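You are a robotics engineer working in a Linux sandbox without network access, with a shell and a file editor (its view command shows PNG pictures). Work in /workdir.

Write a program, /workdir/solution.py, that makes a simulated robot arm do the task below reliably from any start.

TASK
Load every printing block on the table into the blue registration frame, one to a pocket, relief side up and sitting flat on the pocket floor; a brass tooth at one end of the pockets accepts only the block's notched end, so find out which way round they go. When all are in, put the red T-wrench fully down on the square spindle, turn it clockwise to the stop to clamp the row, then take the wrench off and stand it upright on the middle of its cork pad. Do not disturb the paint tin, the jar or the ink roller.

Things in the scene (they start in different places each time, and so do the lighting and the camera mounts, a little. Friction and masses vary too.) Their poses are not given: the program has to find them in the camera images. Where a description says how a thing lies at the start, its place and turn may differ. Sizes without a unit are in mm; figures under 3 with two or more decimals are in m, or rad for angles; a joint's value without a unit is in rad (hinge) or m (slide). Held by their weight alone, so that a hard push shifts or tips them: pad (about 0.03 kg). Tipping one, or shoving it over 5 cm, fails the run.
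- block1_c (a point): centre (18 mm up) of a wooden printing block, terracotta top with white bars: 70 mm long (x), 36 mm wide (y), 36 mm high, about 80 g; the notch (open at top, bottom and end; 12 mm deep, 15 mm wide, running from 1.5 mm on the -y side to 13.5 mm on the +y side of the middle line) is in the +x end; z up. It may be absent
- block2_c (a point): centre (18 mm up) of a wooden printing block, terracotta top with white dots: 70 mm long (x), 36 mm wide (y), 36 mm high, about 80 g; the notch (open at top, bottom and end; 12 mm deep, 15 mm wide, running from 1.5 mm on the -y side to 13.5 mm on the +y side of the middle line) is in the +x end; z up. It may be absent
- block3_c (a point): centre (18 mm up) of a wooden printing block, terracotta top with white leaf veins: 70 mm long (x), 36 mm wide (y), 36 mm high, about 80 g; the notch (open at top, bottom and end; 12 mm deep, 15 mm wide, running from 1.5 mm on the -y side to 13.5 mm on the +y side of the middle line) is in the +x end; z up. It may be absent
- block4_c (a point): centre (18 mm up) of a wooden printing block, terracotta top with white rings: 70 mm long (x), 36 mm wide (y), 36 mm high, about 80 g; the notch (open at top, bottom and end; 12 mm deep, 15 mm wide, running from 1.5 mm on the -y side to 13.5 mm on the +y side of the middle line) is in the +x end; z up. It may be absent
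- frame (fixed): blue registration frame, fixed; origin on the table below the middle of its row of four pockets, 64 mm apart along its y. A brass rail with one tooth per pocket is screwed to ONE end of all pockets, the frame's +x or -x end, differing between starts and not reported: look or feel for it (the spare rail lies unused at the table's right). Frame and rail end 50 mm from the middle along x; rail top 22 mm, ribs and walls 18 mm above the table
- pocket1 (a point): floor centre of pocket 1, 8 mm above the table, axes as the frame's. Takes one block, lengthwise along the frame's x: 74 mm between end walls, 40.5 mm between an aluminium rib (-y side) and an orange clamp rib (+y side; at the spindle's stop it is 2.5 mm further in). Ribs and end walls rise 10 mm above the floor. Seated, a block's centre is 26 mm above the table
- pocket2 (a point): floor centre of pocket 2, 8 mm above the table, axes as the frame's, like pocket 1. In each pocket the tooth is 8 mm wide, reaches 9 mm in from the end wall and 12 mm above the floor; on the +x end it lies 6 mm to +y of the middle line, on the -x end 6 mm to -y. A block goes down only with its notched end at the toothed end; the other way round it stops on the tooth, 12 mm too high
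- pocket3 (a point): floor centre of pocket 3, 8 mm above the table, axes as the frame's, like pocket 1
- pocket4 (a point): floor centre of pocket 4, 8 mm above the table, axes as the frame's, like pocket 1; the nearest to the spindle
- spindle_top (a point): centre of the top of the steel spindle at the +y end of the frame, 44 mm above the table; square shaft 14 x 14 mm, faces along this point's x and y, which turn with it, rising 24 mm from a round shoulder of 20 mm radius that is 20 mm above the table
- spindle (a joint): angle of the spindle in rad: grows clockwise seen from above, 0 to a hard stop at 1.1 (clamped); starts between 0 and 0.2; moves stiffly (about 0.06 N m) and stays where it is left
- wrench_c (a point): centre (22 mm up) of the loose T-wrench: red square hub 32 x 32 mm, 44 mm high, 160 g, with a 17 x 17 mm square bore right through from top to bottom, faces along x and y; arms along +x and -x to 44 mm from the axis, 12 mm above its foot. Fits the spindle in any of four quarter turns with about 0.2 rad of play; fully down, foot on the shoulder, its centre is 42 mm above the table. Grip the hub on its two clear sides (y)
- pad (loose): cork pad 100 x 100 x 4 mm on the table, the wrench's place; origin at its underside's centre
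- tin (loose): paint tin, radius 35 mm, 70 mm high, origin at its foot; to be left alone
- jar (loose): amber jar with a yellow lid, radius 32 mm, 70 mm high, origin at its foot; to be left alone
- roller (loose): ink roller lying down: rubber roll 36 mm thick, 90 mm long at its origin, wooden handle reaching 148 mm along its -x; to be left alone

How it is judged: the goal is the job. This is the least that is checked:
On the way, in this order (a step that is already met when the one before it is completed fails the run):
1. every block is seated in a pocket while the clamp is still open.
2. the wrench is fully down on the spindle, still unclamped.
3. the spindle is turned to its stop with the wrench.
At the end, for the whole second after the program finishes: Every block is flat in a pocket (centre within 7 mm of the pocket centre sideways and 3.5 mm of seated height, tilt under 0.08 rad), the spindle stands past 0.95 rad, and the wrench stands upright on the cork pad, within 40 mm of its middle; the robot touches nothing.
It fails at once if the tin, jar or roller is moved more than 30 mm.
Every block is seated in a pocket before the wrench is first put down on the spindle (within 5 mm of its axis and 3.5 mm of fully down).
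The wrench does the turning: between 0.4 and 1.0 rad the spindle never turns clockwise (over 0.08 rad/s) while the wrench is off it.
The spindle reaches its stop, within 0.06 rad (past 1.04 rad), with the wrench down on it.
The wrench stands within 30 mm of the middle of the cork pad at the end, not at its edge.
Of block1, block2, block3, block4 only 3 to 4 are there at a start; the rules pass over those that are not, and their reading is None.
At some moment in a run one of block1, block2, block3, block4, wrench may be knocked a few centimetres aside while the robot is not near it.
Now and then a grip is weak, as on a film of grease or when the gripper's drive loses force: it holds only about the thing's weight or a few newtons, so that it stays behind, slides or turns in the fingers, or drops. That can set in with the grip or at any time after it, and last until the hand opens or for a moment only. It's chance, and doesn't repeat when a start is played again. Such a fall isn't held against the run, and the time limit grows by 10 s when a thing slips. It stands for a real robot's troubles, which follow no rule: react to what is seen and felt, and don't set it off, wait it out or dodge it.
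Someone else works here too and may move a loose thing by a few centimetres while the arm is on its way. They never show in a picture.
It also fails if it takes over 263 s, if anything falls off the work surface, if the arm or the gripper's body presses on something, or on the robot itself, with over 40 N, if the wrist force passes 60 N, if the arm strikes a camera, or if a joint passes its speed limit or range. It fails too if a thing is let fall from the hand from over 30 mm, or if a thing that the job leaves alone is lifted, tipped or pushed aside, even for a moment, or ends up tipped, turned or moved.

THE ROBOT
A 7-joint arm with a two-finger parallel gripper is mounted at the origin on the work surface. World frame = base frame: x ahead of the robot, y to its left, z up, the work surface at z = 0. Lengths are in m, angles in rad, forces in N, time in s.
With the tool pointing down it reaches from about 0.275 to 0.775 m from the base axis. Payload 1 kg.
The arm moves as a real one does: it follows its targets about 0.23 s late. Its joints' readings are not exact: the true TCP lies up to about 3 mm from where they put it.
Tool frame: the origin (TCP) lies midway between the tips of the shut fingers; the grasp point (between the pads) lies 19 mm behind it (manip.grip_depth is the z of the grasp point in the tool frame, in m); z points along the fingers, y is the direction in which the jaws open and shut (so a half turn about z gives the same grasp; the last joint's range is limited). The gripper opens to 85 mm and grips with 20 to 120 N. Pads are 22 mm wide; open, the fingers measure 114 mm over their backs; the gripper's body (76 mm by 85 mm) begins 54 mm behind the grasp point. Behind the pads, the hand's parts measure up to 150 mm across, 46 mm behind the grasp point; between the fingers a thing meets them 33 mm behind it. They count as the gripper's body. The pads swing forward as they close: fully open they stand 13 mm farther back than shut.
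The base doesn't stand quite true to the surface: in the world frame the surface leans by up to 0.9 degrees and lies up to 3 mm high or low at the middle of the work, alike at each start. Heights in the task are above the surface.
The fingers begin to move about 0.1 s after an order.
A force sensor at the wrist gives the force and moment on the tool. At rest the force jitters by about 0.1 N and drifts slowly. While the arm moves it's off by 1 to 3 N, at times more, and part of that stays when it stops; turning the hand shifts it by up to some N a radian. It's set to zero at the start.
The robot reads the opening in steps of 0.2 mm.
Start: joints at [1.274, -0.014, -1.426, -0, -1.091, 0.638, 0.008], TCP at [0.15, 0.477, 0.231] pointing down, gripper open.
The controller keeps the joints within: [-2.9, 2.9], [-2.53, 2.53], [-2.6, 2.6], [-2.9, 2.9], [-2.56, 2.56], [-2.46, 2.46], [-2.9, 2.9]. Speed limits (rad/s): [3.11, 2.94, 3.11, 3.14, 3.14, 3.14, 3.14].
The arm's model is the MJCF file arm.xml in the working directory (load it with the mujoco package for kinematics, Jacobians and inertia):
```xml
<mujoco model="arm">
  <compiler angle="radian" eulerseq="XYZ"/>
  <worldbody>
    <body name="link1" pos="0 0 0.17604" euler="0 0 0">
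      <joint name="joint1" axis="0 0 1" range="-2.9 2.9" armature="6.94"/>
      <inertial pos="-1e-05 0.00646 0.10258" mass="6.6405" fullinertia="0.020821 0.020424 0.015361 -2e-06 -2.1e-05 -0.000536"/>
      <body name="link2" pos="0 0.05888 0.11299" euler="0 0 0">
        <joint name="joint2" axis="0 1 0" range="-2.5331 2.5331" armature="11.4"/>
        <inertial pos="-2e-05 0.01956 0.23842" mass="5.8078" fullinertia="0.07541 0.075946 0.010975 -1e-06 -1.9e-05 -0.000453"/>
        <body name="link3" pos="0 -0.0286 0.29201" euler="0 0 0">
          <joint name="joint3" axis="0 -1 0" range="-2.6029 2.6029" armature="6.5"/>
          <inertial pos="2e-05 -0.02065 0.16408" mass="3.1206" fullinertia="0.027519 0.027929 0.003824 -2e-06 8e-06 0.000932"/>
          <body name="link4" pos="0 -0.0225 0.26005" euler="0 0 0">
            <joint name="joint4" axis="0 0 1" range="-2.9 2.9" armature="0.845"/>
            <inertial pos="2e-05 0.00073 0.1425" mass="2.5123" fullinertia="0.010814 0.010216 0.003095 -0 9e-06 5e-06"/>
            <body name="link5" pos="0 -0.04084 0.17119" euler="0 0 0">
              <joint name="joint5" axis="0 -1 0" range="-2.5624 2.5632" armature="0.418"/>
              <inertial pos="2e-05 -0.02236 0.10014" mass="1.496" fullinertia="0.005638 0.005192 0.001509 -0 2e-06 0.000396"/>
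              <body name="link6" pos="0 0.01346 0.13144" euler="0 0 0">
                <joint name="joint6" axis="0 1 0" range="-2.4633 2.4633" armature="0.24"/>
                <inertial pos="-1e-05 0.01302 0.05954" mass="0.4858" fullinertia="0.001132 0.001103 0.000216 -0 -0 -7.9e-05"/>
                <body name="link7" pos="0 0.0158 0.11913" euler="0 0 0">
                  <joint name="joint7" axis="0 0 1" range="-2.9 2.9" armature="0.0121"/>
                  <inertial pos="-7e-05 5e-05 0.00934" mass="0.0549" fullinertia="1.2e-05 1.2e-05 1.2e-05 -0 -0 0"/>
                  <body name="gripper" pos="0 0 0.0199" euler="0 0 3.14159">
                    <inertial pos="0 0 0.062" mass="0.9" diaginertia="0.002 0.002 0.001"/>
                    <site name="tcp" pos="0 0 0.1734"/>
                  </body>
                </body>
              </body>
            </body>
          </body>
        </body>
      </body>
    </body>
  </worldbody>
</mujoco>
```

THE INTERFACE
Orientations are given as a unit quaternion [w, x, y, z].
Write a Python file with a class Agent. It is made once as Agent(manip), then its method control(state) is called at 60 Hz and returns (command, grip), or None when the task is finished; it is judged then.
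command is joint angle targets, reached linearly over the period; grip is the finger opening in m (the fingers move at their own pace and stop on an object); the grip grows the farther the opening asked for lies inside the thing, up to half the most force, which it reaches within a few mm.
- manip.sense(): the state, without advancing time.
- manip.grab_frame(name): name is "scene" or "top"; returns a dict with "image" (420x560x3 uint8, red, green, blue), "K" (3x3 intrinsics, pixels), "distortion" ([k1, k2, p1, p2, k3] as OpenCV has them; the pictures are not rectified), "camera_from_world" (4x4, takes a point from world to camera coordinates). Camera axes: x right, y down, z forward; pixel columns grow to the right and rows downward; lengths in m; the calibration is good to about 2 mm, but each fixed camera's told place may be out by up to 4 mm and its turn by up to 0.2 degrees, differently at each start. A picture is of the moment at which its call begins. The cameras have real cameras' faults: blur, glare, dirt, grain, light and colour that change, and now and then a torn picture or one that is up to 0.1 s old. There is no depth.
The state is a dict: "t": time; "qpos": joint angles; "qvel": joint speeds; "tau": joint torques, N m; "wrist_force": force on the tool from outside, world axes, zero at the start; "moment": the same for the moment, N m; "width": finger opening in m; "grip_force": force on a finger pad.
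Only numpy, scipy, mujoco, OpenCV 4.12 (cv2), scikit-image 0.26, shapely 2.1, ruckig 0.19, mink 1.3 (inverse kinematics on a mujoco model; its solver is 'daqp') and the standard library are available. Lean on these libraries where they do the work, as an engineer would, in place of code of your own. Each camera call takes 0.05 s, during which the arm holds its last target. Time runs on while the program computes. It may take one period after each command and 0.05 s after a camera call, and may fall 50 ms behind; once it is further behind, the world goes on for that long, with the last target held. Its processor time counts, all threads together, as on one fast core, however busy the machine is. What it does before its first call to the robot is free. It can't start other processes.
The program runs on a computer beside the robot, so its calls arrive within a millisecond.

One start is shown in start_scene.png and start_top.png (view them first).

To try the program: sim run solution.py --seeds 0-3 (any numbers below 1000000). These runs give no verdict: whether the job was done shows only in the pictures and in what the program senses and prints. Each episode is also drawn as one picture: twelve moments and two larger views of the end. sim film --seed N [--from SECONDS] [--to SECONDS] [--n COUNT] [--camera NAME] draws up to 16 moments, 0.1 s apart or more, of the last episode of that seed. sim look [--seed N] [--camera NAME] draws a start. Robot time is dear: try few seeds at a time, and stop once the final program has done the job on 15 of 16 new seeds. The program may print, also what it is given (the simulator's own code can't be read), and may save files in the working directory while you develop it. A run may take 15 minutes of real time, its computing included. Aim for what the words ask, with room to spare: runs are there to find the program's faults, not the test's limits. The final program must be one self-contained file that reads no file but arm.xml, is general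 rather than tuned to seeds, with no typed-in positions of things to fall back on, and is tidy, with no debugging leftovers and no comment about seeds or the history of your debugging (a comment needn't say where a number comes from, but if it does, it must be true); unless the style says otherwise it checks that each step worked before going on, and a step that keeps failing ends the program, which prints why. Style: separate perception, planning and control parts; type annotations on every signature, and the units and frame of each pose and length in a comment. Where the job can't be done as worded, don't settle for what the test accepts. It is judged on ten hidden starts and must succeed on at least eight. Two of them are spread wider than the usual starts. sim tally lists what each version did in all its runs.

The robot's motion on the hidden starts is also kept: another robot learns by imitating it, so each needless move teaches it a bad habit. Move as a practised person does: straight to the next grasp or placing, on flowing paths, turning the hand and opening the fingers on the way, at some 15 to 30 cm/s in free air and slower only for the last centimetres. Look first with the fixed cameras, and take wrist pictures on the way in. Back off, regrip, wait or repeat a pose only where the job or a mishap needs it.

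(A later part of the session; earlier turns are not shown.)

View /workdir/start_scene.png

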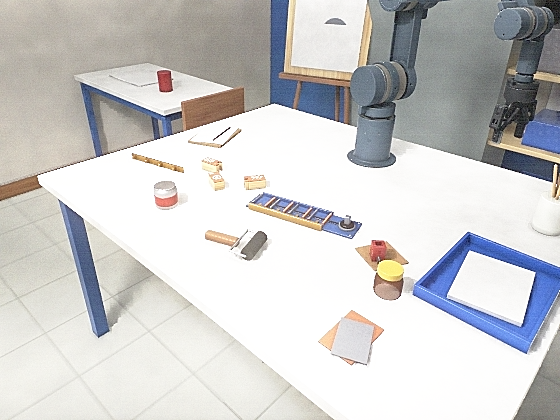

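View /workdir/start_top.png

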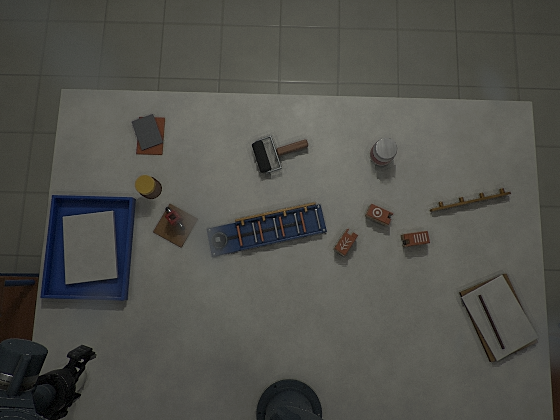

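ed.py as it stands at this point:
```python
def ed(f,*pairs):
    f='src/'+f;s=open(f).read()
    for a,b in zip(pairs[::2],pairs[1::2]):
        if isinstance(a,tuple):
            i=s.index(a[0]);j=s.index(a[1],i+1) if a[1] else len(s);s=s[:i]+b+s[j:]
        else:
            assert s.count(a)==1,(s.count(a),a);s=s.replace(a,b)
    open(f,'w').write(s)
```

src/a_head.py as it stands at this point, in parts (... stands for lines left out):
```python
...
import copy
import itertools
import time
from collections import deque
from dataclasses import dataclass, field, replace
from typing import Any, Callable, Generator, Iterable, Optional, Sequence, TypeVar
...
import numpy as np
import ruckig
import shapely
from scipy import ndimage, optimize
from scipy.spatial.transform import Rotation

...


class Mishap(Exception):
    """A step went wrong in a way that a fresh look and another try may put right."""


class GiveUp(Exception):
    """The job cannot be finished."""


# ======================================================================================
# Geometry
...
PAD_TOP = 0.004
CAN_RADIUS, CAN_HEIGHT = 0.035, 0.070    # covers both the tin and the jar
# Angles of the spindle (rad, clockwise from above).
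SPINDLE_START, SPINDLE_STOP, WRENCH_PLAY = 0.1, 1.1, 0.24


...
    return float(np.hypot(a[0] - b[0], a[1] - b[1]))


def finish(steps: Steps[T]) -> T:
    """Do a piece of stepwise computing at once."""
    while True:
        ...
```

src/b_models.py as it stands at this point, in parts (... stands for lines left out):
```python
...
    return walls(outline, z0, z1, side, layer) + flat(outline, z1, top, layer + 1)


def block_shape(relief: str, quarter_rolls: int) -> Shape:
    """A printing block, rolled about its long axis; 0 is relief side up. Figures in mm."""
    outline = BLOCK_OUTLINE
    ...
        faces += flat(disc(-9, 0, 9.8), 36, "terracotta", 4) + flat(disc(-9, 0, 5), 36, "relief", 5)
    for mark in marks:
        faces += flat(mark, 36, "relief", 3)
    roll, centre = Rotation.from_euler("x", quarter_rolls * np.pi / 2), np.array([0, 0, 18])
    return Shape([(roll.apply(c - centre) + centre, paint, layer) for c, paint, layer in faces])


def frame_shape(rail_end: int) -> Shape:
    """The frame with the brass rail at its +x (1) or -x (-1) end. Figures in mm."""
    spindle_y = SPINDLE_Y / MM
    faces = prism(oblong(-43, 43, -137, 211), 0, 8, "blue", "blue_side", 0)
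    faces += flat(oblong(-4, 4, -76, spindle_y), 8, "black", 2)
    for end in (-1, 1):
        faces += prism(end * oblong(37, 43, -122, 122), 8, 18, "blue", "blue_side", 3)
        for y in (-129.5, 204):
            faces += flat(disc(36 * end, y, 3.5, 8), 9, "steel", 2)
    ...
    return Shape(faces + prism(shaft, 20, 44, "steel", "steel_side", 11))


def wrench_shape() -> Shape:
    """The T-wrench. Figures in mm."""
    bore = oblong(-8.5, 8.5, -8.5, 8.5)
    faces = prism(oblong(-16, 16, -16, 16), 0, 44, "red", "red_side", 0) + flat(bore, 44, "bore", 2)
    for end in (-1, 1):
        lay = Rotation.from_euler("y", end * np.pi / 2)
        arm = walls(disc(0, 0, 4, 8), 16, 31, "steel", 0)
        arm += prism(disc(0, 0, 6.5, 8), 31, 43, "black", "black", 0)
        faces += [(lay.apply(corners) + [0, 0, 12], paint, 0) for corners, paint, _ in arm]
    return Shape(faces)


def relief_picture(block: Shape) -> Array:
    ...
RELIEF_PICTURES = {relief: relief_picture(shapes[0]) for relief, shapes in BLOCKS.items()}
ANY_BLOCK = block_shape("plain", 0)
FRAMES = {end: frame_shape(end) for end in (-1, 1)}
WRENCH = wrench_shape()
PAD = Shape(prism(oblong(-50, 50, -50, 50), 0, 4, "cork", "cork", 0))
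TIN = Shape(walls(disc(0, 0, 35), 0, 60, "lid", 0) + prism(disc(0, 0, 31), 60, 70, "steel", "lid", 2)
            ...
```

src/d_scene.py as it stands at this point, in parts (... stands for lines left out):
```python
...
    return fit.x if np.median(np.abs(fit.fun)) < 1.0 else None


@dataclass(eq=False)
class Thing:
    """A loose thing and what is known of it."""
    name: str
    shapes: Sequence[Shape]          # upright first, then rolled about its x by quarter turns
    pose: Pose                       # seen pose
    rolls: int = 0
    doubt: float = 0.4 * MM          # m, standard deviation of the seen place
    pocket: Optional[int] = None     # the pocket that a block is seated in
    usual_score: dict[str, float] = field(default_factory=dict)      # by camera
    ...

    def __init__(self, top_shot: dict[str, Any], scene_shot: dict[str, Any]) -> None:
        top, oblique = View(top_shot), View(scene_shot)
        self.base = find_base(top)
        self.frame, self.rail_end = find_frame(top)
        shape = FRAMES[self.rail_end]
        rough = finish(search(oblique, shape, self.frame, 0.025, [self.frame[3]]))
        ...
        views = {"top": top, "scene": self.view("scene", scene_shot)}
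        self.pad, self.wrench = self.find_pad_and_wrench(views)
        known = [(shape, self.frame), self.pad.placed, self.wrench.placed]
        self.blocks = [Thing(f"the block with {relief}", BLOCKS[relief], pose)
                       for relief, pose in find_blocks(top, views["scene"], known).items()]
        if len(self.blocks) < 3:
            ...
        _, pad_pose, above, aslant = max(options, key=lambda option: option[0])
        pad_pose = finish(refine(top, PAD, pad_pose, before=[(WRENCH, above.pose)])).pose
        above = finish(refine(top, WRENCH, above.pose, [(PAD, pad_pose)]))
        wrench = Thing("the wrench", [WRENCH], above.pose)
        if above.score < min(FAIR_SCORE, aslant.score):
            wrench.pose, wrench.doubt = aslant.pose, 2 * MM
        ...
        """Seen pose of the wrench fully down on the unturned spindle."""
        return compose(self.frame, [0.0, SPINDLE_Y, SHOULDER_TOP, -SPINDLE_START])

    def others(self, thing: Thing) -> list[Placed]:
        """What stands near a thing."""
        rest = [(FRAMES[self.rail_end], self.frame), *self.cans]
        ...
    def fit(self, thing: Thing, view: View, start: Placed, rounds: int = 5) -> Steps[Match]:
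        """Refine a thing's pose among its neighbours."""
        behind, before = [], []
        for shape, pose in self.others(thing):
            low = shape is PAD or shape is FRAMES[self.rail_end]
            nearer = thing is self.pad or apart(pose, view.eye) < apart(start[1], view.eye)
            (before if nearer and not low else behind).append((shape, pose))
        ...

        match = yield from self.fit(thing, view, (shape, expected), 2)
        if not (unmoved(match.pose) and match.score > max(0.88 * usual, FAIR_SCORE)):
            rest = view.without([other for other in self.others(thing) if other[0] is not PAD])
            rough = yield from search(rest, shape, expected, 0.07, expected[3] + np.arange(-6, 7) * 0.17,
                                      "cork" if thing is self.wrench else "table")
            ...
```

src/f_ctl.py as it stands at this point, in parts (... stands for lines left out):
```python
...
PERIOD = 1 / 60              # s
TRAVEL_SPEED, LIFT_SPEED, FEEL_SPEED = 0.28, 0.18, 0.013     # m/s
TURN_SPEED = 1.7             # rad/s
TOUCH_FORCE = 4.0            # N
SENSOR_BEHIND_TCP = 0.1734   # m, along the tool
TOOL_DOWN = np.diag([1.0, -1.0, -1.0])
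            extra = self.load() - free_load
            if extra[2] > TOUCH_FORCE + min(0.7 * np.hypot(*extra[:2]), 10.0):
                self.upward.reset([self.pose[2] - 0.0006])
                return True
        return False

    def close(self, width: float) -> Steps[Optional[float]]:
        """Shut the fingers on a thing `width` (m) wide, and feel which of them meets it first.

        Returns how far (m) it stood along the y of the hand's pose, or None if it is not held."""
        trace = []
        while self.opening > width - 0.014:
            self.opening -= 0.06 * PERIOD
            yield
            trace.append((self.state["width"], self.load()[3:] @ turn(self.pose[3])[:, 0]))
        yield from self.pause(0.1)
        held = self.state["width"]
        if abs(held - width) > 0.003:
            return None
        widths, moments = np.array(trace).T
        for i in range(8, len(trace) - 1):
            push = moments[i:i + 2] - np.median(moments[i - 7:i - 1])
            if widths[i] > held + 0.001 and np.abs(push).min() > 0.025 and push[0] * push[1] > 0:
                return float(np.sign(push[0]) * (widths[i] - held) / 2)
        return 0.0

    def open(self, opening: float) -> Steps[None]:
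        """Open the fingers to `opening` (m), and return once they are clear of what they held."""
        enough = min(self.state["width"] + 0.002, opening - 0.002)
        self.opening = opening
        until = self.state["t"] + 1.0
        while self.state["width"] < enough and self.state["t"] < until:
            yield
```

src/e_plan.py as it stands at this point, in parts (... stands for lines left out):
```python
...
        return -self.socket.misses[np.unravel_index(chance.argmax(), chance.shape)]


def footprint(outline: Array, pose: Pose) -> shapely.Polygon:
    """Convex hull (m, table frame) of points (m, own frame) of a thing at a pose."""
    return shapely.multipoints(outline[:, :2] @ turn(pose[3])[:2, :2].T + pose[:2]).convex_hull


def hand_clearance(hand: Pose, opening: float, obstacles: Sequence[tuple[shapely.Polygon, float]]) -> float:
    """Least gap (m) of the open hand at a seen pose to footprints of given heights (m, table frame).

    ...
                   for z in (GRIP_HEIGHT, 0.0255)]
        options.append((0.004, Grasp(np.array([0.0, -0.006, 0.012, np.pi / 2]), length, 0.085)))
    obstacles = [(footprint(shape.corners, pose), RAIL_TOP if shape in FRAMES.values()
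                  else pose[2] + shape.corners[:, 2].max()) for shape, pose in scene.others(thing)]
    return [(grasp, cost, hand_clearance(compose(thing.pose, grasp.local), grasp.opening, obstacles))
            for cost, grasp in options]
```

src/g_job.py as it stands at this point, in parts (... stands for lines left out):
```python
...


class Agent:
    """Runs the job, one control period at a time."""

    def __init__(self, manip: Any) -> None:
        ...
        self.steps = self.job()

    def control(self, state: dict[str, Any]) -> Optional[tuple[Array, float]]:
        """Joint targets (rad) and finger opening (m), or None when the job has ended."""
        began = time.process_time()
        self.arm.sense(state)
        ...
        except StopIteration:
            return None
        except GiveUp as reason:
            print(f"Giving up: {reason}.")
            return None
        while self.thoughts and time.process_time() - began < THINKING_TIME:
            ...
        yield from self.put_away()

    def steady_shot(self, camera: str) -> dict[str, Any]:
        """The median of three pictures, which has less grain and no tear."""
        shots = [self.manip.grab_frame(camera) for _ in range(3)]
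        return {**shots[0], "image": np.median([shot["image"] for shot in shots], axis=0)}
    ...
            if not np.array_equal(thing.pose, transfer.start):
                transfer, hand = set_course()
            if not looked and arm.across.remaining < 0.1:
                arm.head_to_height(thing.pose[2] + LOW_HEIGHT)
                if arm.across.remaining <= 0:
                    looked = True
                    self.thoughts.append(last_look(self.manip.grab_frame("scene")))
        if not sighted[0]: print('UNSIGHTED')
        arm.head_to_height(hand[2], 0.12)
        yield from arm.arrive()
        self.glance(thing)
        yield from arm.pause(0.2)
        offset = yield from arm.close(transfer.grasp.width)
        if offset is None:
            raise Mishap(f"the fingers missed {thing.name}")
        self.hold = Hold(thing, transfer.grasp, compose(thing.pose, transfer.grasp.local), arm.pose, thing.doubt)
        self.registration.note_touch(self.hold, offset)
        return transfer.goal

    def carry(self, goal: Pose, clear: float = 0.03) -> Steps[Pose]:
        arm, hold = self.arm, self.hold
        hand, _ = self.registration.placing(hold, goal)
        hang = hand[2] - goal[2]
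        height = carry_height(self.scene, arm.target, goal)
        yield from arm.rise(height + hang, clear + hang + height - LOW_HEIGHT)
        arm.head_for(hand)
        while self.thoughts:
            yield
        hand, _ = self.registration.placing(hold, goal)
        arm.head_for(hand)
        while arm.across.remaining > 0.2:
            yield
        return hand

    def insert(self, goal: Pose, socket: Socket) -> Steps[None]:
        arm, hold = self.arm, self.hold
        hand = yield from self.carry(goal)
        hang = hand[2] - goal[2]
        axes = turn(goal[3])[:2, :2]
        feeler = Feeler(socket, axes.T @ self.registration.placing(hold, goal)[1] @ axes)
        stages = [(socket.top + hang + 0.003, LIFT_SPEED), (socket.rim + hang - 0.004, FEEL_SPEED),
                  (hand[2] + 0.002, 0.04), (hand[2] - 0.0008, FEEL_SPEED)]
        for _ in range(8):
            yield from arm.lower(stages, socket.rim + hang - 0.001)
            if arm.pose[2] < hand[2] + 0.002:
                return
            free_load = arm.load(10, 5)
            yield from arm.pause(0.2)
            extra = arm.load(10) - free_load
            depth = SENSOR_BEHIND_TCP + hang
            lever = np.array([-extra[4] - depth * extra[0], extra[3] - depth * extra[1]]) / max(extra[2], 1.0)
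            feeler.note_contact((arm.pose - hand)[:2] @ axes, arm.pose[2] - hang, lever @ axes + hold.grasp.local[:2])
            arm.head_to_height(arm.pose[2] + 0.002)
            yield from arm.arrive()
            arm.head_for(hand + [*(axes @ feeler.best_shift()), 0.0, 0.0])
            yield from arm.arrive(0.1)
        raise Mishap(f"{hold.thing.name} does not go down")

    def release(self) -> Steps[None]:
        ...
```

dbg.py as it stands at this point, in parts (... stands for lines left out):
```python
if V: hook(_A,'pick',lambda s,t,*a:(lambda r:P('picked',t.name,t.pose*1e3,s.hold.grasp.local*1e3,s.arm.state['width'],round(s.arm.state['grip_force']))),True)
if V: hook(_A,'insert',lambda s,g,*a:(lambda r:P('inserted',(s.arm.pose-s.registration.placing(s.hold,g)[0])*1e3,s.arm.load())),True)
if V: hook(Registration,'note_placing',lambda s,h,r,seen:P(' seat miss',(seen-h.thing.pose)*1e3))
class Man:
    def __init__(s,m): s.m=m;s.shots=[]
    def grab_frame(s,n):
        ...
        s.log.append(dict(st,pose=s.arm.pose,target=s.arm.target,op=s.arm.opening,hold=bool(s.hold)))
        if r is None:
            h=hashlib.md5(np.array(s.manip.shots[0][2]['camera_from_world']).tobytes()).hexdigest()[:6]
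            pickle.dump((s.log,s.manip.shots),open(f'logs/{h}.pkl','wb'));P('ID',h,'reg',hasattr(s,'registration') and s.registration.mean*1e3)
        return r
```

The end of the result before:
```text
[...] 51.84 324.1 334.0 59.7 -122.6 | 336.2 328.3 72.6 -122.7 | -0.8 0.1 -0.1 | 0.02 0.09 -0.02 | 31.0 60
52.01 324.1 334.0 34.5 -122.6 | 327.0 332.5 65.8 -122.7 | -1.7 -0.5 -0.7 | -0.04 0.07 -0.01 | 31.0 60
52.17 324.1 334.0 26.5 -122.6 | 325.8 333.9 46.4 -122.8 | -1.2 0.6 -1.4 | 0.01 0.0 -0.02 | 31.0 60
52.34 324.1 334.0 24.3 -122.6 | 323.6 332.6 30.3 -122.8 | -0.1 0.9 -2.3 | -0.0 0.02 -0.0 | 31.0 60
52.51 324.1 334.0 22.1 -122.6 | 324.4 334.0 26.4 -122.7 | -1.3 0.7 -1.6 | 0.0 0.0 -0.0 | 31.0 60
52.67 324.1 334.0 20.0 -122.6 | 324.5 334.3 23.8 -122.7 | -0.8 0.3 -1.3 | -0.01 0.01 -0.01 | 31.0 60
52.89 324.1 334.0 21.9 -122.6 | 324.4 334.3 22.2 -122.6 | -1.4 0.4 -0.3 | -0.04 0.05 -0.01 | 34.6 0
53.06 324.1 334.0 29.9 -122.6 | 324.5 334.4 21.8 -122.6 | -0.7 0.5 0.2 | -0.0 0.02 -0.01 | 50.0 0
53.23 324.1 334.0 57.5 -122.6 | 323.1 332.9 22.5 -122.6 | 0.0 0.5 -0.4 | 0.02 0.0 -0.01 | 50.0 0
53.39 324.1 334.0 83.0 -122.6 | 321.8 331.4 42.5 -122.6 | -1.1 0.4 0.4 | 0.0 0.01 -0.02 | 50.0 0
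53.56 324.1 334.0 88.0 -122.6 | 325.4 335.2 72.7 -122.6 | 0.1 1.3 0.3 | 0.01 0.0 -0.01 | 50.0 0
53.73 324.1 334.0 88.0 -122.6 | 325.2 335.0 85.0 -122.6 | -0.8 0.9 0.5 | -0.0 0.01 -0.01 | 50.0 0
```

```bash
cd /workdir; python lg.py 1 21.9 22.02 1; python - <<'E'
from ed import ed
ed('a_head.py','0.1, 1.1, 0.24','0.1, 1.1, 0.27')
ed('b_models.py',('    roll, centre = Rot','def frame_shape'),'    return rolled(faces, quarter_rolls, 18, 18)\n\n\n','def block_shape','''def rolled(faces: Sequence[Face], quarter_rolls: int, middle: float, half_width: float) -> Shape:
    """A thing rolled about its x by quarter turns; upright, its middle is `middle` (mm) high."""
    roll = Rotation.from_euler("x", quarter_rolls * np.pi / 2)
    lift = [0, 0, half_width if quarter_rolls % 2 else middle]
    return Shape([(roll.apply(c - [0, 0, middle]) + lift, paint, layer) for c, paint, layer in faces])


def block_shape''','''def wrench_shape() -> Shape:
    """The T-wrench. Figures''','''def wrench_shape(quarter_rolls: int) -> Shape:
    """The T-wrench, rolled about its arms; 0 is upright. Figures''',
('    bore = oblong','    for end in (-1, 1):\n        lay'),'''    hub, bore = oblong(-16, 16, -16, 16), oblong(-8.5, 8.5, -8.5, 8.5)
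    faces = walls(hub, 0, 44, "red_side", 0)
    faces += flat(hub, 44, "red", 1) + flat(bore, 44, "bore", 2)
    faces += flat(hub[::-1], 0, "red", 1) + flat(bore[::-1], 0, "bore", 2)
''','in arm]\n    return Shape(faces)','in arm]\n    return rolled(faces, quarter_rolls, 22, 16)','WRENCH = wrench_shape()','WRENCHES = [wrench_shape(rolls) for rolls in range(4)]\nWRENCH = WRENCHES[0]')
ed('d_scene.py','    rolls: int = 0\n','''    relief: str = ""                 # of a block
    rolls: int = 0
    perched: bool = False            # lies on something else, and so may lean
''','BLOCKS[relief], pose)','BLOCKS[relief], pose, relief)','"the wrench", [WRENCH]','"the wrench", WRENCHES',
'''        self.base = find_base(top)\n''','''        self.base, self.clutter = find_base(top), find_clutter(top)\n''',
'@dataclass(eq=False)','''def find_clutter(view: View) -> Array:
    """Points (m, table x and y) of the edges of whatever lies on the table."""
    grey = np.log(cv2.GaussianBlur(view.contrast[..., 2], (0, 0), 1.0) + 0.1)
    v, u = np.nonzero(np.abs(grey - cv2.blur(grey, (9, 9)))[::2, ::2] > 0.09)
    return view.locate(2 * np.c_[u, v], 0.01)[:, :2]


@dataclass(eq=False)''',
'''        return True

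''','''        return True

    def shows_seated(self, block: Thing, pocket: int, top: View) -> bool:
        """Whether a block's relief shows just where it would if the block sat in a pocket."""
        seat = self.seat(pocket)
        match = match_relief(top, block.relief, seat, 8, [-0.05, 0.0, 0.05])
        return match.score > 0.6 and np.abs((match.pose - seat)[:3] @ turn(seat[3])).max() < 0.0045

    def on_spindle(self, pose: Pose) -> bool:
        """Whether the wrench at a seen pose has the spindle in its bore."""
        return apart(pose, self.spindle()) < 0.006 and pose[2] < SPINDLE_TOP - 0.005

    def find_again(self, thing: Thing, near: Pose, top: View, oblique: View) -> bool:
        """Find a thing that fell or was knocked near a seen pose, however it now lies."""
        rest = top.without([*self.cans, *(t.placed for t in self.things if t not in (thing, self.pad))])
        tint, blur = (WARM, 10.0) if thing is self.pad else (REDDISH, 3.5)
        places = sorted(spots(rest, tint, blur, 0.03, 12), key=lambda spot: apart(spot, near))[:5]
        guesses = [(finish(search(rest, shape, place, 0.03, np.arange(24) * np.pi / 12)), rolls)
                   for place in places for rolls, shape in enumerate(thing.shapes)]
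        guesses.sort(key=lambda guess: -guess[0].score)
        starts = [(guess.pose, rolls) for guess, rolls in guesses[:6]]
        if thing.relief:
            sightings = (identify(top, oblique, pose, [thing.relief]) for pose, _ in starts)
            upright = next(filter(None, sightings), None)
            if upright:
                # A pattern that is alike both ways round leaves the notched end open.
                starts = [(upright[1], 0), (compose(upright[1], [-0.018, 0.0, 0.0, np.pi]), 0)]
            else:
                starts = [start for start in starts if start[1]]
        options = [(*self.settle(thing, rolls, pose, top, oblique), rolls) for pose, rolls in starts]
        match, perched, rolls = max(options, key=lambda option: option[0].score)
        if match.score < 0.9 * FAIR_SCORE:
            return False
        thing.pose, thing.rolls, thing.perched, thing.pocket = match.pose, rolls, perched, None
        thing.doubt = (2.0 if perched else 0.5) * MM
        if thing is self.wrench and rolls == 0 and self.on_spindle(thing.pose):
            thing.perched = False
        if thing.relief and rolls == 0 and thing.pose[2] < POCKET_FLOOR + 0.0035:
            for pocket in range(len(POCKET_Y)):
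                if apart(thing.pose, self.seat(pocket)) < 0.005 and self.shows_seated(thing, pocket, top):
                    thing.pose, thing.pocket, thing.perched = self.seat(pocket), pocket, False
        return True

    def settle(self, thing: Thing, rolls: int, start: Pose, top: View, oblique: View) -> tuple[Match, bool]:
        """Fit a thing in both views, height included, and say whether it lies on something."""
        shape = thing.shapes[rolls]
        pixel = top.project(start[None, :3] + [0.0, 0.0, 0.035])

        def at(z: float) -> Placed:
            """The thing at height z (m, table frame) on the top camera's line of sight."""
            return shape, np.array([*top.locate(pixel, z + 0.035)[0, :2], z, start[3]])

        outline = footprint(shape.corners, start).buffer(-0.002)
        perched = thing is not self.pad and any(
            other is not PAD and outline.intersects(footprint(other.corners, pose))
            for other, pose in self.others(thing, start))
        start = finish(self.fit(thing, top, at(POCKET_FLOOR * perched))).pose
        pixel = top.project(start[None, :3] + [0.0, 0.0, 0.035])
        heights = np.arange(0.0, 0.047, 0.002) if perched else [self.standing_height(thing, start)]
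        aslant = best_of(finish(self.fit(thing, oblique, at(z), 0 if perched else 2)) for z in heights)
        above = finish(self.fit(thing, top, at(aslant.pose[2])))
        return Match(above.pose, (above.score + aslant.score) / 2), perched and above.pose[2] > 0.003

''',('    def others','    def fit'),'''    def others(self, thing: Thing, pose: Pose) -> list[Placed]:
        """What else stands near a thing at a seen pose."""
        rest = [(FRAMES[self.rail_end], self.frame), *self.cans]
        rest += [other.placed for other in self.things if other is not thing]
        return [placed for placed in rest if apart(placed[1], pose) < 0.15 + placed[0].corners.max()]

''','in self.others(thing):\n            low','in self.others(thing, start[1]):\n            low','self.others(thing) if other[0]','self.others(thing, expected) if other[0]')
ed('e_plan.py',('def footprint','def hand_clearance'),'','scene.others(thing)]','scene.others(thing, thing.pose)]',
'''LOW_HEIGHT

''','''LOW_HEIGHT


def free_spot(scene: Scene, thing: Thing, near: Pose, room: float) -> Pose:
    """A seen pose on bare table near another, with `room` (m) around it if that can be had."""
    radius, bearing = np.mgrid[0.36:0.561:0.02, -0.8:0.81:0.05].reshape(2, -1)
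    places = np.c_[radius * np.cos(bearing), radius * np.sin(bearing)]
    taken = [scene.clutter] + [other.placed[0].corners[:, :2] @ turn(other.pose[3])[:2, :2].T + other.pose[:2]
                               for other in scene.things if other is not thing]
    gaps = spatial.KDTree(np.vstack(taken)).query(places)[0]
    merit = np.minimum(gaps, room) - 0.05 * np.linalg.norm(places - near[:2], axis=1)
    return np.array([*places[merit.argmax()], 0.0, near[3]])


def plan_roll(thing: Thing) -> tuple[Grasp, Grasp, float, int]:
    """How to roll a fallen thing a quarter turn back, held by its x faces in a leaning hand.

    Gives the grasp before and after, the lean (rad) before, and the quarter rolls left."""
    quarter = np.pi / 2 + np.pi * round(wrist_angle(thing.pose + [0.0, 0.0, 0.0, np.pi / 2]) / np.pi)
    step = 1 if thing.rolls == 3 else -1
    lean = step * np.sin(quarter) * np.pi / 4
    if thing.relief:     # m: width, middle's height upright and lying, grip above it, TCP beyond the grip
        width, upright, lying, above, beyond = BLOCK_SIZE[0], 0.018, 0.018, 0.0, 0.015
    else:
        width, upright, lying, above, beyond = HUB_SIDE, HUB_HEIGHT / 2, HUB_SIDE / 2, 0.010, 0.003
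    grasps = []
    for rolls, pitch in ((thing.rolls, lean), (thing.rolls + step, -lean)):
        tcp = (Rotation.from_euler("x", rolls * np.pi / 2).apply([0.0, 0.0, above])
               + Rotation.from_euler("ZY", [quarter, pitch]).apply([0.0, 0.0, -beyond])
               + [0.0, 0.0, lying if rolls % 2 else upright])
        grasps.append(Grasp(np.append(tcp, quarter), width, min(width + FINGER_ROOM, 0.085)))
    return grasps[0], grasps[1], lean, (thing.rolls + step) % 4

''')
ed('a_head.py','def finish','''def footprint(points: Array, pose: Pose) -> shapely.Polygon:
    """Convex hull (m, table frame) of points (m, own frame) of a thing at a pose."""
    return shapely.multipoints(points[:, :2] @ turn(pose[3])[:2, :2].T + pose[:2]).convex_hull


def finish''','ndimage, optimize','ndimage, optimize, spatial')
ed('f_ctl.py',('        trace = []','        widths, moments'),'''        trace = []
        while self.state["grip_force"] < 8.0 and self.opening > width - SQUEEZE:
            self.opening -= 0.06 * PERIOD * (1.0 if self.opening > width - 0.001 else 0.15)
            yield
            trace.append((self.state["width"], self.load()[3:] @ turn(self.pose[3])[:, 0]))
        held = self.state["width"]
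        if abs(held - width) > 0.004:
            return None
''','TOUCH_FORCE =','SQUEEZE = 0.012              # m, inside the thing, for the full grip\nTOUCH_FORCE =',
'    def close(','''    def unload(self, free_load: Array) -> Steps[None]:
        """Lift until the upward force is back at `free_load` (world axes), and hover just there."""
        self.head_to_height(self.pose[2] + 0.006, 0.03)
        contact, until = self.pose[2], self.state["t"] + 1.5
        while (self.load(2) - free_load)[2] > 1.5 and self.state["t"] < until:
            yield
        self.head_to_height(contact + 0.003, 0.03)

    def close(''')
E
cat > src/g_job.py <<'E'
# ======================================================================================
# The job
# ======================================================================================

THINKING_TIME = 0.008        # s of processor time per period for pictures taken on the way
ATTEMPTS = 5                 # with one thing, before the program gives up
SEATING_SPEED = 0.022        # m/s


class Agent:
    """Runs the job, one control period at a time."""

    def __init__(self, manip: Any) -> None:
        self.manip = manip
        self.arm = Arm()
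        self.scene: Scene
        self.registration: Registration
        self.eyes: dict[str, Array] = {}                     # m, table frame, by camera
        self.hold: Optional[Hold] = None
        self.placings: dict[Thing, tuple[Hold, Pose]] = {}   # not yet seen; arm pose at the release
        self.thoughts: deque[Steps[Any]] = deque()           # perception that runs beside the motion
        self.just_found: Optional[Thing] = None
        self.clamped = False
        self.steps = self.job()

    def control(self, state: dict[str, Any]) -> Optional[tuple[Array, float]]:
        """Joint targets (rad) and finger opening (m), or None when the job has ended."""
        began = time.process_time()
        self.arm.sense(state)
        try:
            if self.hold and abs(state["width"] - self.hold.grasp.width) > 0.005:
                thing, self.hold = self.hold.thing, None
                self.steps.throw(Mishap(thing, "slipped in the fingers", self.arm.pose))
            else:
                next(self.steps)
        except StopIteration:
            return None
        except GiveUp as reason:
            print(f"Giving up: {reason}.")
            return None
        while self.thoughts and time.process_time() - began < THINKING_TIME:
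            try:
                next(self.thoughts[0])
            except StopIteration:
                self.thoughts.popleft()
        return self.arm.command()

    def job(self) -> Steps[None]:
        """Look, then do whatever is still to be done until nothing is."""
        shots = {camera: self.steady_shot(camera) for camera in ("top", "scene")}
        self.eyes = {camera: View(shot).eye for camera, shot in shots.items()}
        self.scene = scene = Scene(shots["top"], shots["scene"])
        self.registration = Registration(scene.base)
        yield
        failures: Counter[Thing] = Counter()
        mishap: Optional[Mishap] = None
        while True:
            try:
                if mishap:
                    yield from self.recover(mishap)
                    mishap = None
                loose = [block for block in scene.blocks if block.pocket is None]
                fallen = [thing for thing in scene.things if thing.perched or thing.rolls]
                if fallen:
                    yield from self.stand_up(fallen[0])
                elif loose:
                    yield from self.load_block(loose)
                elif not self.clamped or apart(scene.wrench.pose, scene.pad.pose) > 0.015:
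                    yield from self.use_wrench()
                else:
                    print("Done: the blocks are seated and clamped, and the wrench is on its pad.")
                    return
            except Mishap as trouble:
                mishap = trouble
                failures[trouble.thing] += 1
                if failures[trouble.thing] >= ATTEMPTS:
                    raise GiveUp(f"after {ATTEMPTS} tries, {trouble}") from trouble
                print(f"Trying again: {trouble}.")

    # ---- looking

    def steady_shot(self, camera: str) -> dict[str, Any]:
        """The median of three pictures, which has less grain and no tear."""
        shots = [self.manip.grab_frame(camera) for _ in range(3)]
        return {**shots[0], "image": np.median([shot["image"] for shot in shots], axis=0)}

    def view(self, camera: str) -> View:
        """A fresh picture."""
        return self.scene.view(camera, self.manip.grab_frame(camera))

    def in_sight(self, camera: str, pose: Pose, margin: float = 0.03) -> bool:
        """Whether the arm leaves a camera a view of a seen pose and `margin` (m) around it."""
        return not self.arm.hides(self.eyes[camera], at_height(pose, 0.03), margin)

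    def glance(self, busy: Thing) -> None:
        """Check the seated blocks in a top picture, and start bringing the rest up to date."""
        scene = self.scene
        things = [t for t in scene.things if t is not busy and self.in_sight("top", t.pose)]
        if not things:
            return
        view = self.view("top")
        for block in things:
            if block.pocket is not None and not scene.shows_seated(block, block.pocket, view):
                view = scene.view("top", self.steady_shot("top"))
                if not scene.shows_seated(block, block.pocket, view):
                    raise Mishap(block, "is not in its pocket", block.pose)
        self.thoughts.append(self.review(view, things))

    def review(self, view: View, things: Sequence[Thing]) -> Steps[None]:
        """Learn from where placed blocks came to lie, and follow things that were shoved."""
        for block in [thing for thing in things if thing in self.placings]:
            placing = self.placings.pop(block)
            match = yield from self.scene.fit(block, view, block.placed)
            if match.score > FAIR_SCORE and apart(match.pose, block.pose) < 0.004:
                self.registration.note_placing(*placing, match.pose)
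        for thing in things:
            if thing.pocket is None and not thing.perched:
                yield from self.scene.track(thing, "top", view)

    def last_look(self, thing: Thing) -> Steps[bool]:
        """Confirm or follow a thing below the hand with the scene camera; False if it is not seen."""
        verdicts: list[bool] = []

        def think(view: View) -> Steps[None]:
            """Track the thing and keep the verdict."""
            verdicts.append((yield from self.scene.track(thing, "scene", view)))

        while len(verdicts) < 2 and not any(verdicts):
            self.thoughts.append(think(self.view("scene")))
            while self.thoughts:
                yield
        return any(verdicts)

    # ---- picking and carrying

    def pick(self, thing: Thing, goal: Pose, symmetry: float) -> Steps[Pose]:
        """Fetch a thing meant for a seen pose; returns that pose with the yaw to turn to."""
        arm = self.arm

        def set_course() -> tuple[Transfer, Pose]:
            """Plan the grasp for the thing's latest pose and start towards it."""
            transfer = plan_transfer(self.scene, thing, goal, symmetry, arm.target)
            hand = self.registration.to_arm(compose(thing.pose, transfer.grasp.local))
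            arm.head_for(hand)
            return transfer, hand

        hover = thing.pose[2] + LOW_HEIGHT
        cruise = max(FREE_HEIGHT, hover + 0.01)
        if arm.target[2] > cruise + 0.02:
            seconds = apart(arm.target, thing.pose) / TRAVEL_SPEED + 0.3
            arm.head_to_height(cruise, min((arm.target[2] - cruise) / seconds, LIFT_SPEED))
        else:
            yield from arm.rise(cruise, 0.05)
        transfer, hand = set_course()
        while arm.across.remaining > 0.1:
            yield
            if arm.pose[2] > 0.045:
                arm.opening = transfer.grasp.opening
            if not np.array_equal(thing.pose, transfer.start):
                transfer, hand = set_course()
        arm.head_to_height(hover, 0.1)
        while arm.across.remaining > 0:
            yield
        sighted = not thing.perched and (yield from self.last_look(thing))
        if not sighted and thing is not self.just_found:
            raise Mishap(thing, "is not where it was", thing.pose)
        self.just_found = None
        if not np.array_equal(thing.pose, transfer.start):
            arm.head_to_height(max(hover, carry_height(self.scene, arm.target, thing.pose)))
            transfer, hand = set_course()
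        arm.opening = transfer.grasp.opening
        while arm.across.remaining > 0.05:
            yield
        if sighted:
            arm.head_to_height(hand[2], 0.12)
            yield from arm.arrive()
        elif (yield from arm.lower([(hand[2], SEATING_SPEED)])) and arm.pose[2] > hand[2] + 0.005:
            raise Mishap(thing, "is in the way of the fingers", thing.pose)
        self.glance(thing)
        yield from arm.pause(0.1)
        offset = yield from self.grip(thing, transfer.grasp)
        if thing.pose[2] <= PAD_TOP:
            self.registration.note_touch(self.hold, offset)
        return transfer.goal

    def grip(self, thing: Thing, grasp: Grasp) -> Steps[float]:
        """Shut the fingers on a thing; returns how far (m) it stood along the hand's y."""
        offset = yield from self.arm.close(grasp.width)
        if offset is None:
            raise Mishap(thing, "is not between the fingers", thing.pose)
        self.hold = Hold(thing, grasp, compose(thing.pose, grasp.local), self.arm.pose, thing.doubt)
        return offset

    def carry(self, goal: Pose, clear: float = 0.032) -> Steps[Pose]:
        """Lift the held thing's underside past `clear` (m, table frame) and bring it above a seen pose.

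        Returns the arm pose that puts it there."""
        arm, hold = self.arm, self.hold
        hang = self.registration.placing(hold, goal)[0][2] - goal[2]
        height = max(carry_height(self.scene, arm.target, goal), hold.thing.pose[2] + 0.03)
        arm.head_to_height(height + hang)
        # The pads swing forward as they tighten, so the full grip waits until the lift has begun.
        yield from arm.pause(0.12)
        arm.opening = hold.grasp.width - SQUEEZE
        yield from arm.rise(height + hang, clear + hang + height - LOW_HEIGHT)
        arm.head_for(self.registration.placing(hold, goal)[0])
        while self.thoughts:
            yield
        hand, _ = self.registration.placing(hold, goal)
        arm.head_for(hand)
        while arm.across.remaining > 0.2:
            yield
        return hand

    def put_down(self, goal: Pose, hand: Pose, leeway: float) -> Steps[None]:
        """Lower the held thing to a seen pose (TCP: arm pose `hand`), its height sure to `leeway` (m)."""
        thing = self.hold.thing
        yield from self.arm.lower([(hand[2] + leeway, LIFT_SPEED), (hand[2] - leeway, FEEL_SPEED)])
        thing.pose, thing.perched, thing.doubt = goal, False, 2 * MM
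        yield from self.release()

    def release(self) -> Steps[None]:
        """Let go of the held thing."""
        hold, self.hold = self.hold, None
        yield from self.arm.open(min(hold.grasp.opening, hold.grasp.width + 0.010))

    # ---- the steps of the job

    def load_block(self, loose: Sequence[Thing]) -> Steps[None]:
        """Seat the handiest loose block in the first free pocket."""
        scene = self.scene
        pocket = min(set(range(len(POCKET_Y))) - {block.pocket for block in scene.blocks})
        seat = scene.seat(pocket)
        block = min(loose, key=lambda b: plan_transfer(scene, b, seat, 2 * np.pi, self.arm.target).cost)
        goal = yield from self.pick(block, seat, 2 * np.pi)
        yield from self.insert(goal, POCKET)
        block.pose, block.pocket = goal, pocket
        self.placings[block] = (self.hold, self.arm.pose)
        yield from self.release()
        self.glance(block)

    def insert(self, goal: Pose, socket: Socket) -> Steps[None]:
        """Put the held thing fully down at a seen pose, feeling for the way in if it lands on an edge."""
        arm, hold = self.arm, self.hold
        hand = yield from self.carry(goal)
        hang = hand[2] - goal[2]                     # m, from the TCP down to the thing's underside
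        axes = turn(goal[3])[:2, :2]
        feeler = Feeler(socket, axes.T @ self.registration.placing(hold, goal)[1] @ axes)
        stages = [(socket.top + hang + 0.003, LIFT_SPEED), (socket.rim + hang - 0.003, FEEL_SPEED),
                  (hand[2] - 0.0008, SEATING_SPEED)]
        for _ in range(6):
            yield from arm.lower(stages, socket.rim + hang - 0.001)
            if arm.pose[2] < hand[2] + 0.002:
                return
            free_load = arm.load(8, 6)
            yield from arm.pause(0.15)
            extra = arm.load(8) - free_load
            depth = SENSOR_BEHIND_TCP + hang
            lever = np.array([-extra[4] - depth * extra[0], extra[3] - depth * extra[1]]) / max(extra[2], 1.0)
            feeler.note_contact((arm.pose - hand)[:2] @ axes, arm.pose[2] - hang,
                                lever @ axes + hold.grasp.local[:2])
            yield from arm.unload(free_load)
            arm.head_for(hand + [*(axes @ feeler.best_shift()), 0.0, 0.0])
            yield from arm.arrive(0.1)
        raise Mishap(hold.thing, "does not go down", goal)

    def use_wrench(self) -> Steps[None]:
        """Clamp the row, unless that is done, and stand the wrench on the middle of its pad."""
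        arm, scene, wrench = self.arm, self.scene, self.scene.wrench
        if self.clamped or scene.on_spindle(wrench.pose):
            yield from self.pick(wrench, wrench.pose, 2 * np.pi)
            if not self.clamped:
                yield from arm.lower([(SHOULDER_TOP + GRIP_HEIGHT - 0.006, FEEL_SPEED)])
        else:
            goal = yield from self.pick(wrench, scene.spindle(), np.pi / 2)
            yield from self.insert(goal, SPINDLE)
            wrench.pose = goal
        if not self.clamped:
            yield from self.tighten()
        yaw = arm.target[3] - self.hold.grasp.local[3]
        twist = wrist_angle(np.append(scene.pad.pose[:3], arm.target[3]))
        yaw += twist - np.clip(twist, -WRIST_RANGE + 0.2, WRIST_RANGE - 0.2)
        hand = yield from self.carry(np.array([*scene.pad.pose[:2], PAD_TOP, yaw]), SPINDLE_TOP + 0.004)
        arm.head_to_height(hand[2] + 0.022, 0.1)
        while arm.across.remaining > 0:
            yield
        yield from self.last_look(scene.pad)
        goal = np.array([*scene.pad.pose[:2], PAD_TOP, yaw])
        hand, _ = self.registration.placing(self.hold, goal)
        arm.head_for(hand)
        yield from self.put_down(goal, hand, 0.004)
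        self.glance(wrench)
        arm.head_to_height(FREE_HEIGHT)
        yield from arm.arrive(0.2)
        if not (yield from self.last_look(wrench)):
            raise Mishap(wrench, "is not to be seen standing on its pad", goal)

    def tighten(self) -> Steps[None]:
        """Turn the wrench clockwise until the stop is felt, then back within its play."""
        arm, hold = self.arm, self.hold
        at_stop = self.scene.frame[3] - SPINDLE_STOP - WRENCH_PLAY + hold.grasp.local[3]
        stop = arm.target[3] + 0.15 - (arm.target[3] - at_stop + 0.15) % (np.pi / 2)
        free_load = arm.load(10, 70)
        arm.opening = hold.grasp.width - SQUEEZE
        arm.head_to_height(arm.pose[2] + 0.001)
        stages = [(stop - 0.08, 0.9), (stop - 0.4, 0.25)]        # yaw (rad), speed (rad/s)
        while (arm.load(3) - free_load)[5] < STOP_TORQUE:
            if arm.across.remaining <= 0 and abs(arm.pose[3] - arm.target[3]) < 0.02:
                if not stages:
                    raise Mishap(hold.thing, "does not come to a stop", hold.thing.pose)
                yaw, speed = stages.pop(0)
                arm.head_for(np.append(arm.target[:3], yaw), turn_speed=speed)
            arm.give_way(free_load)
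            yield
        short = arm.pose[3] - stop
        arm.head_for(np.append(arm.target[:3], arm.pose[3] + 0.7 * WRENCH_PLAY))
        yield from arm.arrive()
        if short > 0.03:
            raise Mishap(hold.thing, "jams short of the stop", hold.thing.pose)
        self.clamped = True

    # ---- after a mishap

    def recover(self, mishap: Mishap) -> Steps[None]:
        """Empty the hand, get it out of the cameras' way, and find the thing again."""
        arm, scene, thing, near = self.arm, self.scene, mishap.thing, mishap.near
        self.thoughts.clear()
        self.placings.pop(thing, None)
        arm.halt()
        if self.hold:
            near = free_spot(scene, thing, arm.target - [0.0, 0.0, 0.0, self.hold.grasp.local[3]], 0.07)
            yield from self.put_down(near, (yield from self.carry(near, SPINDLE_TOP + 0.004)), 0.02)
        arm.head_to_height(arm.target[2])
        yield from arm.open(min(arm.state["width"] + 0.018, 0.085))
        yield from arm.rise(FREE_HEIGHT + 0.03, FREE_HEIGHT)
        yield from self.step_aside(near)
        for _ in range(2):
            views = [scene.view(camera, self.steady_shot(camera)) for camera in ("top", "scene")]
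            found = scene.find_again(thing, near, *views)
            yield
            if found:
                self.just_found = thing
                return
            yield from self.step_aside(near, 0.2)
        raise GiveUp(f"{mishap}, and cannot be found again")

    def step_aside(self, place: Pose, margin: float = 0.06) -> Steps[None]:
        """Swing the arm away until both cameras see a seen pose and `margin` (m) around it."""
        arm = self.arm
        bearing = np.arctan2(place[1], place[0])
        bearing += -1.1 if bearing > 0.1 else 1.1
        aside = np.array([0.42 * np.cos(bearing), 0.42 * np.sin(bearing), 0.0, 0.0])
        aside[3] = np.clip(arm.target[3], bearing - 2.5, bearing + 2.5)
        arm.head_for(aside)
        while arm.across.remaining > 0 and (arm.pitch or not all(
                self.in_sight(camera, place, margin) for camera in self.eyes)):
            yield
        arm.halt()
        yield from arm.arrive()

    def stand_up(self, thing: Thing) -> Steps[None]:
        """Bring a fallen thing to bare table, and roll it upright there."""
        arm = self.arm
        if thing is self.scene.wrench and thing.rolls == 2:
            raise GiveUp("the wrench stands on its head, where its arms bar a grip for turning it over")
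        spot = free_spot(self.scene, thing, thing.pose, 0.13 if thing.rolls else 0.07)
        spot[3] = np.arctan2(spot[1], spot[0]) + np.pi / 2
        goal = yield from self.pick(thing, spot, np.pi if thing.rolls else np.pi / 2)
        hand = yield from self.carry(goal)
        yield from self.put_down(goal, hand, 0.02 if thing.perched else 0.005)
        while thing.rolls:
            before, after, lean, rolls = plan_roll(thing)
            hand = self.registration.to_arm(compose(thing.pose, before.local))
            yield from arm.rise(0.07, 0.06)
            arm.head_for(hand, pitch=lean)
            arm.opening = before.opening
            yield from arm.arrive()
            yield from arm.lower([(hand[2] + 0.03, LIFT_SPEED), (hand[2], SEATING_SPEED)])
            yield from self.grip(thing, before)
            arm.head_to_height(hand[2] + 0.025)
            yield from arm.pause(0.12)
            arm.opening = before.width - SQUEEZE
            hand = self.registration.to_arm(compose(thing.pose, after.local))
            arm.head_for(hand, pitch=-lean)
            yield from arm.arrive()
            thing.rolls = rolls
            yield from self.put_down(thing.pose, hand, 0.007)
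        if arm.pitch:
            yield from arm.rise(FREE_HEIGHT, 0.06)
        self.just_found = thing
E
python - <<'E'
from ed import ed
ed('g_job.py','SEATING_SPEED = 0.022        # m/s\n','SEATING_SPEED = 0.022        # m/s\nSTOP_TORQUE = 0.25           # N m, well above the spindle\'s friction\n')
ed('a_head.py','import deque','import Counter, deque','''may put right."""
''','''may put right."""

    def __init__(self, thing: Thing, trouble: str, near: Pose) -> None:
        """`near` is a seen pose by which the thing should be looked for."""
        super().__init__(f"{thing.name} {trouble}")
        self.thing, self.near = thing, near
''')
s=open('dbg.py').read()
s=s.replace("class Man:","""OBS=[]
hook(Registration,'observe',lambda s,r,v,n:OBS.append((r,v,n)))
hook(Registration,'note_touch',lambda s,h,o:OBS.append(('touch',h.seen,h.hand,o)))
hook(Registration,'note_placing',lambda s,h,r,sn:OBS.append(('place',h.seen,h.hand,compose(sn,h.grasp.local),r)))
hook(Scene,'find_again',lambda s,t,*a:(lambda r:P(' FOUND',t.name,r,t.pose*1e3,t.rolls,t.perched,t.pocket)))
hook(_A,'recover',lambda s,m:P(' MISHAP',m,s.arm.pose*1e3),True)
class Man:""").replace("pickle.dump((s.log,","s.log[0]['obs']=OBS;pickle.dump((s.log,")
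open('dbg.py','w').write(s)
E
time bash go.sh 3-10 0
```

```text
21.91 341.5 -398.1 18.0 -368.3 | 341.7 -398.3 18.4 -368.3 | -0.0 0.5 -0.1 | 0.0 0.0 -0.01 | 37.4 0
21.93 341.5 -398.1 18.0 -368.3 | 341.7 -398.3 18.4 -368.3 | 0.1 0.5 -0.2 | 0.0 0.01 -0.01 | 36.4 0
21.94 341.5 -398.1 18.0 -368.3 | 341.6 -398.3 18.4 -368.3 | -1.8 2.8 9.4 | 0.38 0.31 0.02 | 35.5 16
21.96 341.5 -398.1 18.0 -368.3 | 341.7 -398.4 18.5 -368.3 | -2.7 3.5 17.5 | 0.57 0.52 -0.01 | 35.1 43
21.98 341.5 -398.1 18.0 -368.3 | 341.7 -398.4 18.6 -368.3 | -2.7 3.0 21.7 | 0.62 0.55 0.0 | 34.6 58
21.99 341.5 -398.1 18.0 -368.3 | 341.7 -398.4 18.6 -368.3 | -2.7 3.6 26.0 | 0.59 0.48 0.0 | 34.6 59
22.01 341.5 -398.1 18.0 -368.3 | 341.7 -398.4 18.6 -368.3 | -2.5 3.7 26.3 | 0.58 0.47 -0.01 | 34.6 59
seed 3: ran (65.41 s, 3.44 s of it while the program computed)
  : {'wrist_N': 25.3, 'joint_speed': 0.5}; upsets: ['block1 was moved 25 mm at 18.0 s', 'wrench knocked at 32.2 s']
    Trying again: the block with rings slipped in the fingers.
    5.7  MISHAP the block with rings slipped in the fingers [ 547.1  -37.2   43.5 -861.4]
    7.9  FOUND the block with rings True [ 545.   -41.1    0.  2289. ] 0 False None
    14.5  CONTACT at [-0.4 -0. ] h 16.6 cop [63.4 -3.6] next [1.6 2. ]
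    22.9  track the block with bars top True [-12.5  21.5   0.   -0.6]
    34.0  track the wrench top True [  -1.6  -64.6    0.  -874.9]
    37.9  CONTACT at [-0.4 -0. ] h 17.7 cop [29.6 -1.3] next [-3.6 -0.4]
    43.0  track the wrench scene True [ 62.3  42.7   0.  438.4]
    Trying again: the wrench is not between the fingers.
    45.9  MISHAP the wrench is not between the fingers [512.3 304.4  21.8 204.9]
    48.3  FOUND the wrench True [419.9 423.8   0.  508.6] 0 False None
    Done: the blocks are seated and clamped, and the wrench is on its pad.
    64.0 ID ce8bdd reg [-1.2  3.3  0.8 -2.6  2.9  0.7]
seed 4: ran (66.76 s, 3.51 s of it while the program computed)
  : {'wrist_N': 45.28, 'joint_speed': 0.57}
    8.8  CONTACT at [ 0.1 -0.2] h 18.4 cop [46.3 14.2] next [-2.  -0.4]
    10.5  CONTACT at [-2.4 -0.3] h 18.3 cop [-6.3 12.1] next [ 0.4 -2.8]
    19.8  CONTACT at [-0.4 -0. ] h 19.7 cop [29.  6.] next [-6.  -0.4]
    Trying again: the block with rings slipped in the fingers.
    35.2  MISHAP the block with rings slipped in the fingers [ 528.5  -78.7   47.  1279.2]
    37.3  FOUND the block with rings True [ 518.2  -87.5    0.  6016.4] 0 False None
    Trying again: the block with rings slipped in the fingers.
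    42.5  MISHAP the block with rings slipped in the fingers [ 519.9  -91.5   44.1 1300.6]
    44.6  FOUND the block with rings True [ 511.3  -96.2    0.  6025. ] 0 False None
    Done: the blocks are seated and clamped, and the wrench is on its pad.
    65.3 ID d7dfd5 reg [ 3.   1.8  5.4 -5.1  6.2  9.1]
seed 5: ran (89.97 s, 4.7 s of it while the program computed)
  : {'wrist_N': 35.01, 'joint_speed': 0.59}; upsets: ['wrench knocked at 54.2 s']
    8.6  CONTACT at [0.1 0.1] h 18.1 cop [  5.3 -13.5] next [-2.8  2.8]
    11.4  CONTACT at [-1.8  2.8] h 17.4 cop [-31.7  -0.6] next [2.  2.8]
    20.5  CONTACT at [ 0.1 -0.1] h 19.7 cop [32.1 13.2] next [1.2 4.4]
    30.1  CONTACT at [ 0.3 -0.3] h 20.2 cop [22.6  8.8] next [-1.2  4.4]
    32.5  CONTACT at [0.4 2.7] h 19.8 cop [29.4  6.6] next [-5.6 -1.6]
    34.2  CONTACT at [-5.3 -1.6] h 18.5 cop [ -8.5 -12. ] next [-6.   1.2]
    36.2  CONTACT at [-4.5  0.9] h 19.3 cop [31.5  3.9] next [-6.8  1.2]
    37.6  CONTACT at [-6.2  1.2] h 18.6 cop [-13.4 -10. ] next [ 2.  -5.2]
    39.2  CONTACT at [ 2.  -5.1] h 20.3 cop [22.4  8.9] next [2.4 7.6]
    Trying again: the block with dots does not go down.
    40.0  MISHAP the block with dots does not go down [  657.5    33.3    37.2 -1409.8]
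    45.6  FOUND the block with dots True [517.   17.3   0.  156.6] 0 False None
    Trying again: the block with dots slipped in the fingers.
    50.2  MISHAP the block with dots slipped in the fingers [514.3  15.2  43.9 156.4]
    52.2  FOUND the block with dots True [515.4  14.8   0.  148.6] 0 False None
    56.4  track the wrench top True [ 18.3 -41.6   0.  -58.5]
    59.1  CONTACT at [-0.   0.1] h 19.6 cop [26.3 15. ] next [-0.8  4.4]
    Trying again: the wrench slipped in the fingers.
    66.2  MISHAP the wrench slipped in the fingers [ 486.5  334.3   55.3 -485.2]
    68.3  FOUND the wrench True [ 481.   332.6    4.  2634.5] 0 False None
    75.0  CONTACT at [ 0.5 -0.1] h 44.2 cop [ 2.5 -3.6] next [-1.2 -1.6]
    76.4  CONTACT at [-1.4 -0.8] h 44.2 cop [ 4.9 -7.4] next [-1.2 -2.4]
    78.2  CONTACT at [-2.5 -3.3] h 41.4 cop [  4.9 -26.9] next [-0.8 -2.4]
    80.7  CONTACT at [-1.8 -3.5] h 22.2 cop [ 7.9 -1. ] next [ 0.4 -2. ]
    Done: the blocks are seated and clamped, and the wrench is on its pad.
    88.5 ID c43373 reg [-0.1 -3.5  3.5  1.8  0.8  5.1]
seed 6: ran (44.33 s, 0.92 s of it while the program computed)
  : {'wrist_N': 27.14, 'joint_speed': 0.65}; upsets: ['block1 knocked at 20.7 s']
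    23.4  track the block with bars top True [11.  61.8  0.  -5.2]
    Done: the blocks are seated and clamped, and the wrench is on its pad.
    43.0 ID a1327e reg [ 1.5  3.   2.6 -0.   1.3  0.6]
seed 7: ran (50.03 s, 0.86 s of it while the program computed)
  : {'wrist_N': 30.11, 'joint_speed': 0.52}; upsets: ['block3 knocked at 29.2 s']
    16.0  CONTACT at [-0.3  0. ] h 17.5 cop [29.7  4.7] next [-3.6 -0.8]
    Done: the blocks are seated and clamped, and the wrench is on its pad.
    48.7 ID 21bc97 reg [1.4 3.7 0.9 0.1 1.  3.9]
seed 8: ran (46.58 s, 0.61 s of it while the program computed)
  : {'wrist_N': 30.88, 'joint_speed': 0.63}; upsets: ['block1 was moved 16 mm at 11.9 s', 'block4 knocked at 15.1 s']
    7.4  CONTACT at [0.1 0.3] h 18.0 cop [  2.4 -11.6] next [-2.   2.8]
    17.3  track the block with rings top True [ 9.9 74.8  0.  19. ]
    17.4  track the block with bars top True [ 8.9 13.2  0.   7.1]
    Done: the blocks are seated and clamped, and the wrench is on its pad.
    45.3 ID 72754b reg [ 0.   2.4  1.8 -4.1  5.6  0.6]
seed 9: ran (49.53 s, 2.46 s of it while the program computed)
  : {'wrist_N': 28.14, 'joint_speed': 0.51}; upsets: ['block1 was moved 22 mm at 3.8 s']
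    4.4  track the block with bars scene True [-18.7 -10.6   0.  -13.1]
    Trying again: the block with bars slipped in the fingers.
    6.5  MISHAP the block with bars slipped in the fingers [470.1 -32.1  44.2 349.6]
    8.5  FOUND the block with bars True [ 474.7  -31.3    0.  3491.3] 0 False None
    16.7  CONTACT at [0.1 0.3] h 16.9 cop [ 9.5 39.9] next [ 4. -0.]
    39.5  CONTACT at [ 0.2 -0.7] h 43.6 cop [-2.9 10.4] next [0.4 0.8]
    Done: the blocks are seated and clamped, and the wrench is on its pad.
    48.2 ID 40624b reg [-4.1 -1.   1.8 -3.   4.9  2.7]
seed 10: ran (56.18 s, 1.04 s of it while the program computed)
  : {'wrist_N': 30.25, 'joint_speed': 0.65}; upsets: ['block3 knocked at 15.7 s']
    9.2  CONTACT at [-0.1  0. ] h 18.3 cop [ 1.2 11.5] next [ 4.  -2.8]
    11.6  CONTACT at [ 4.1 -2.7] h 20.1 cop [26.2  5.9] next [-2.4 -2.4]
    20.3  CONTACT at [-0.4 -0.1] h 17.4 cop [42.2  4.5] next [-3.2 -0.8]
    23.7  track the block with leaf top True [ 45.  -11.2   0.    2. ]
    31.0  CONTACT at [-0.4  0. ] h 17.8 cop [37.9 -4. ] next [-3.2 -0. ]
    Done: the blocks are seated and clamped, and the wrench is on its pad.
    54.8 ID 8be002 reg [0.5 2.2 4.6 0.6 2.3 5.1]
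8 run

real	3m20.743s
user	0m0.078s
sys	0m0.022s
```

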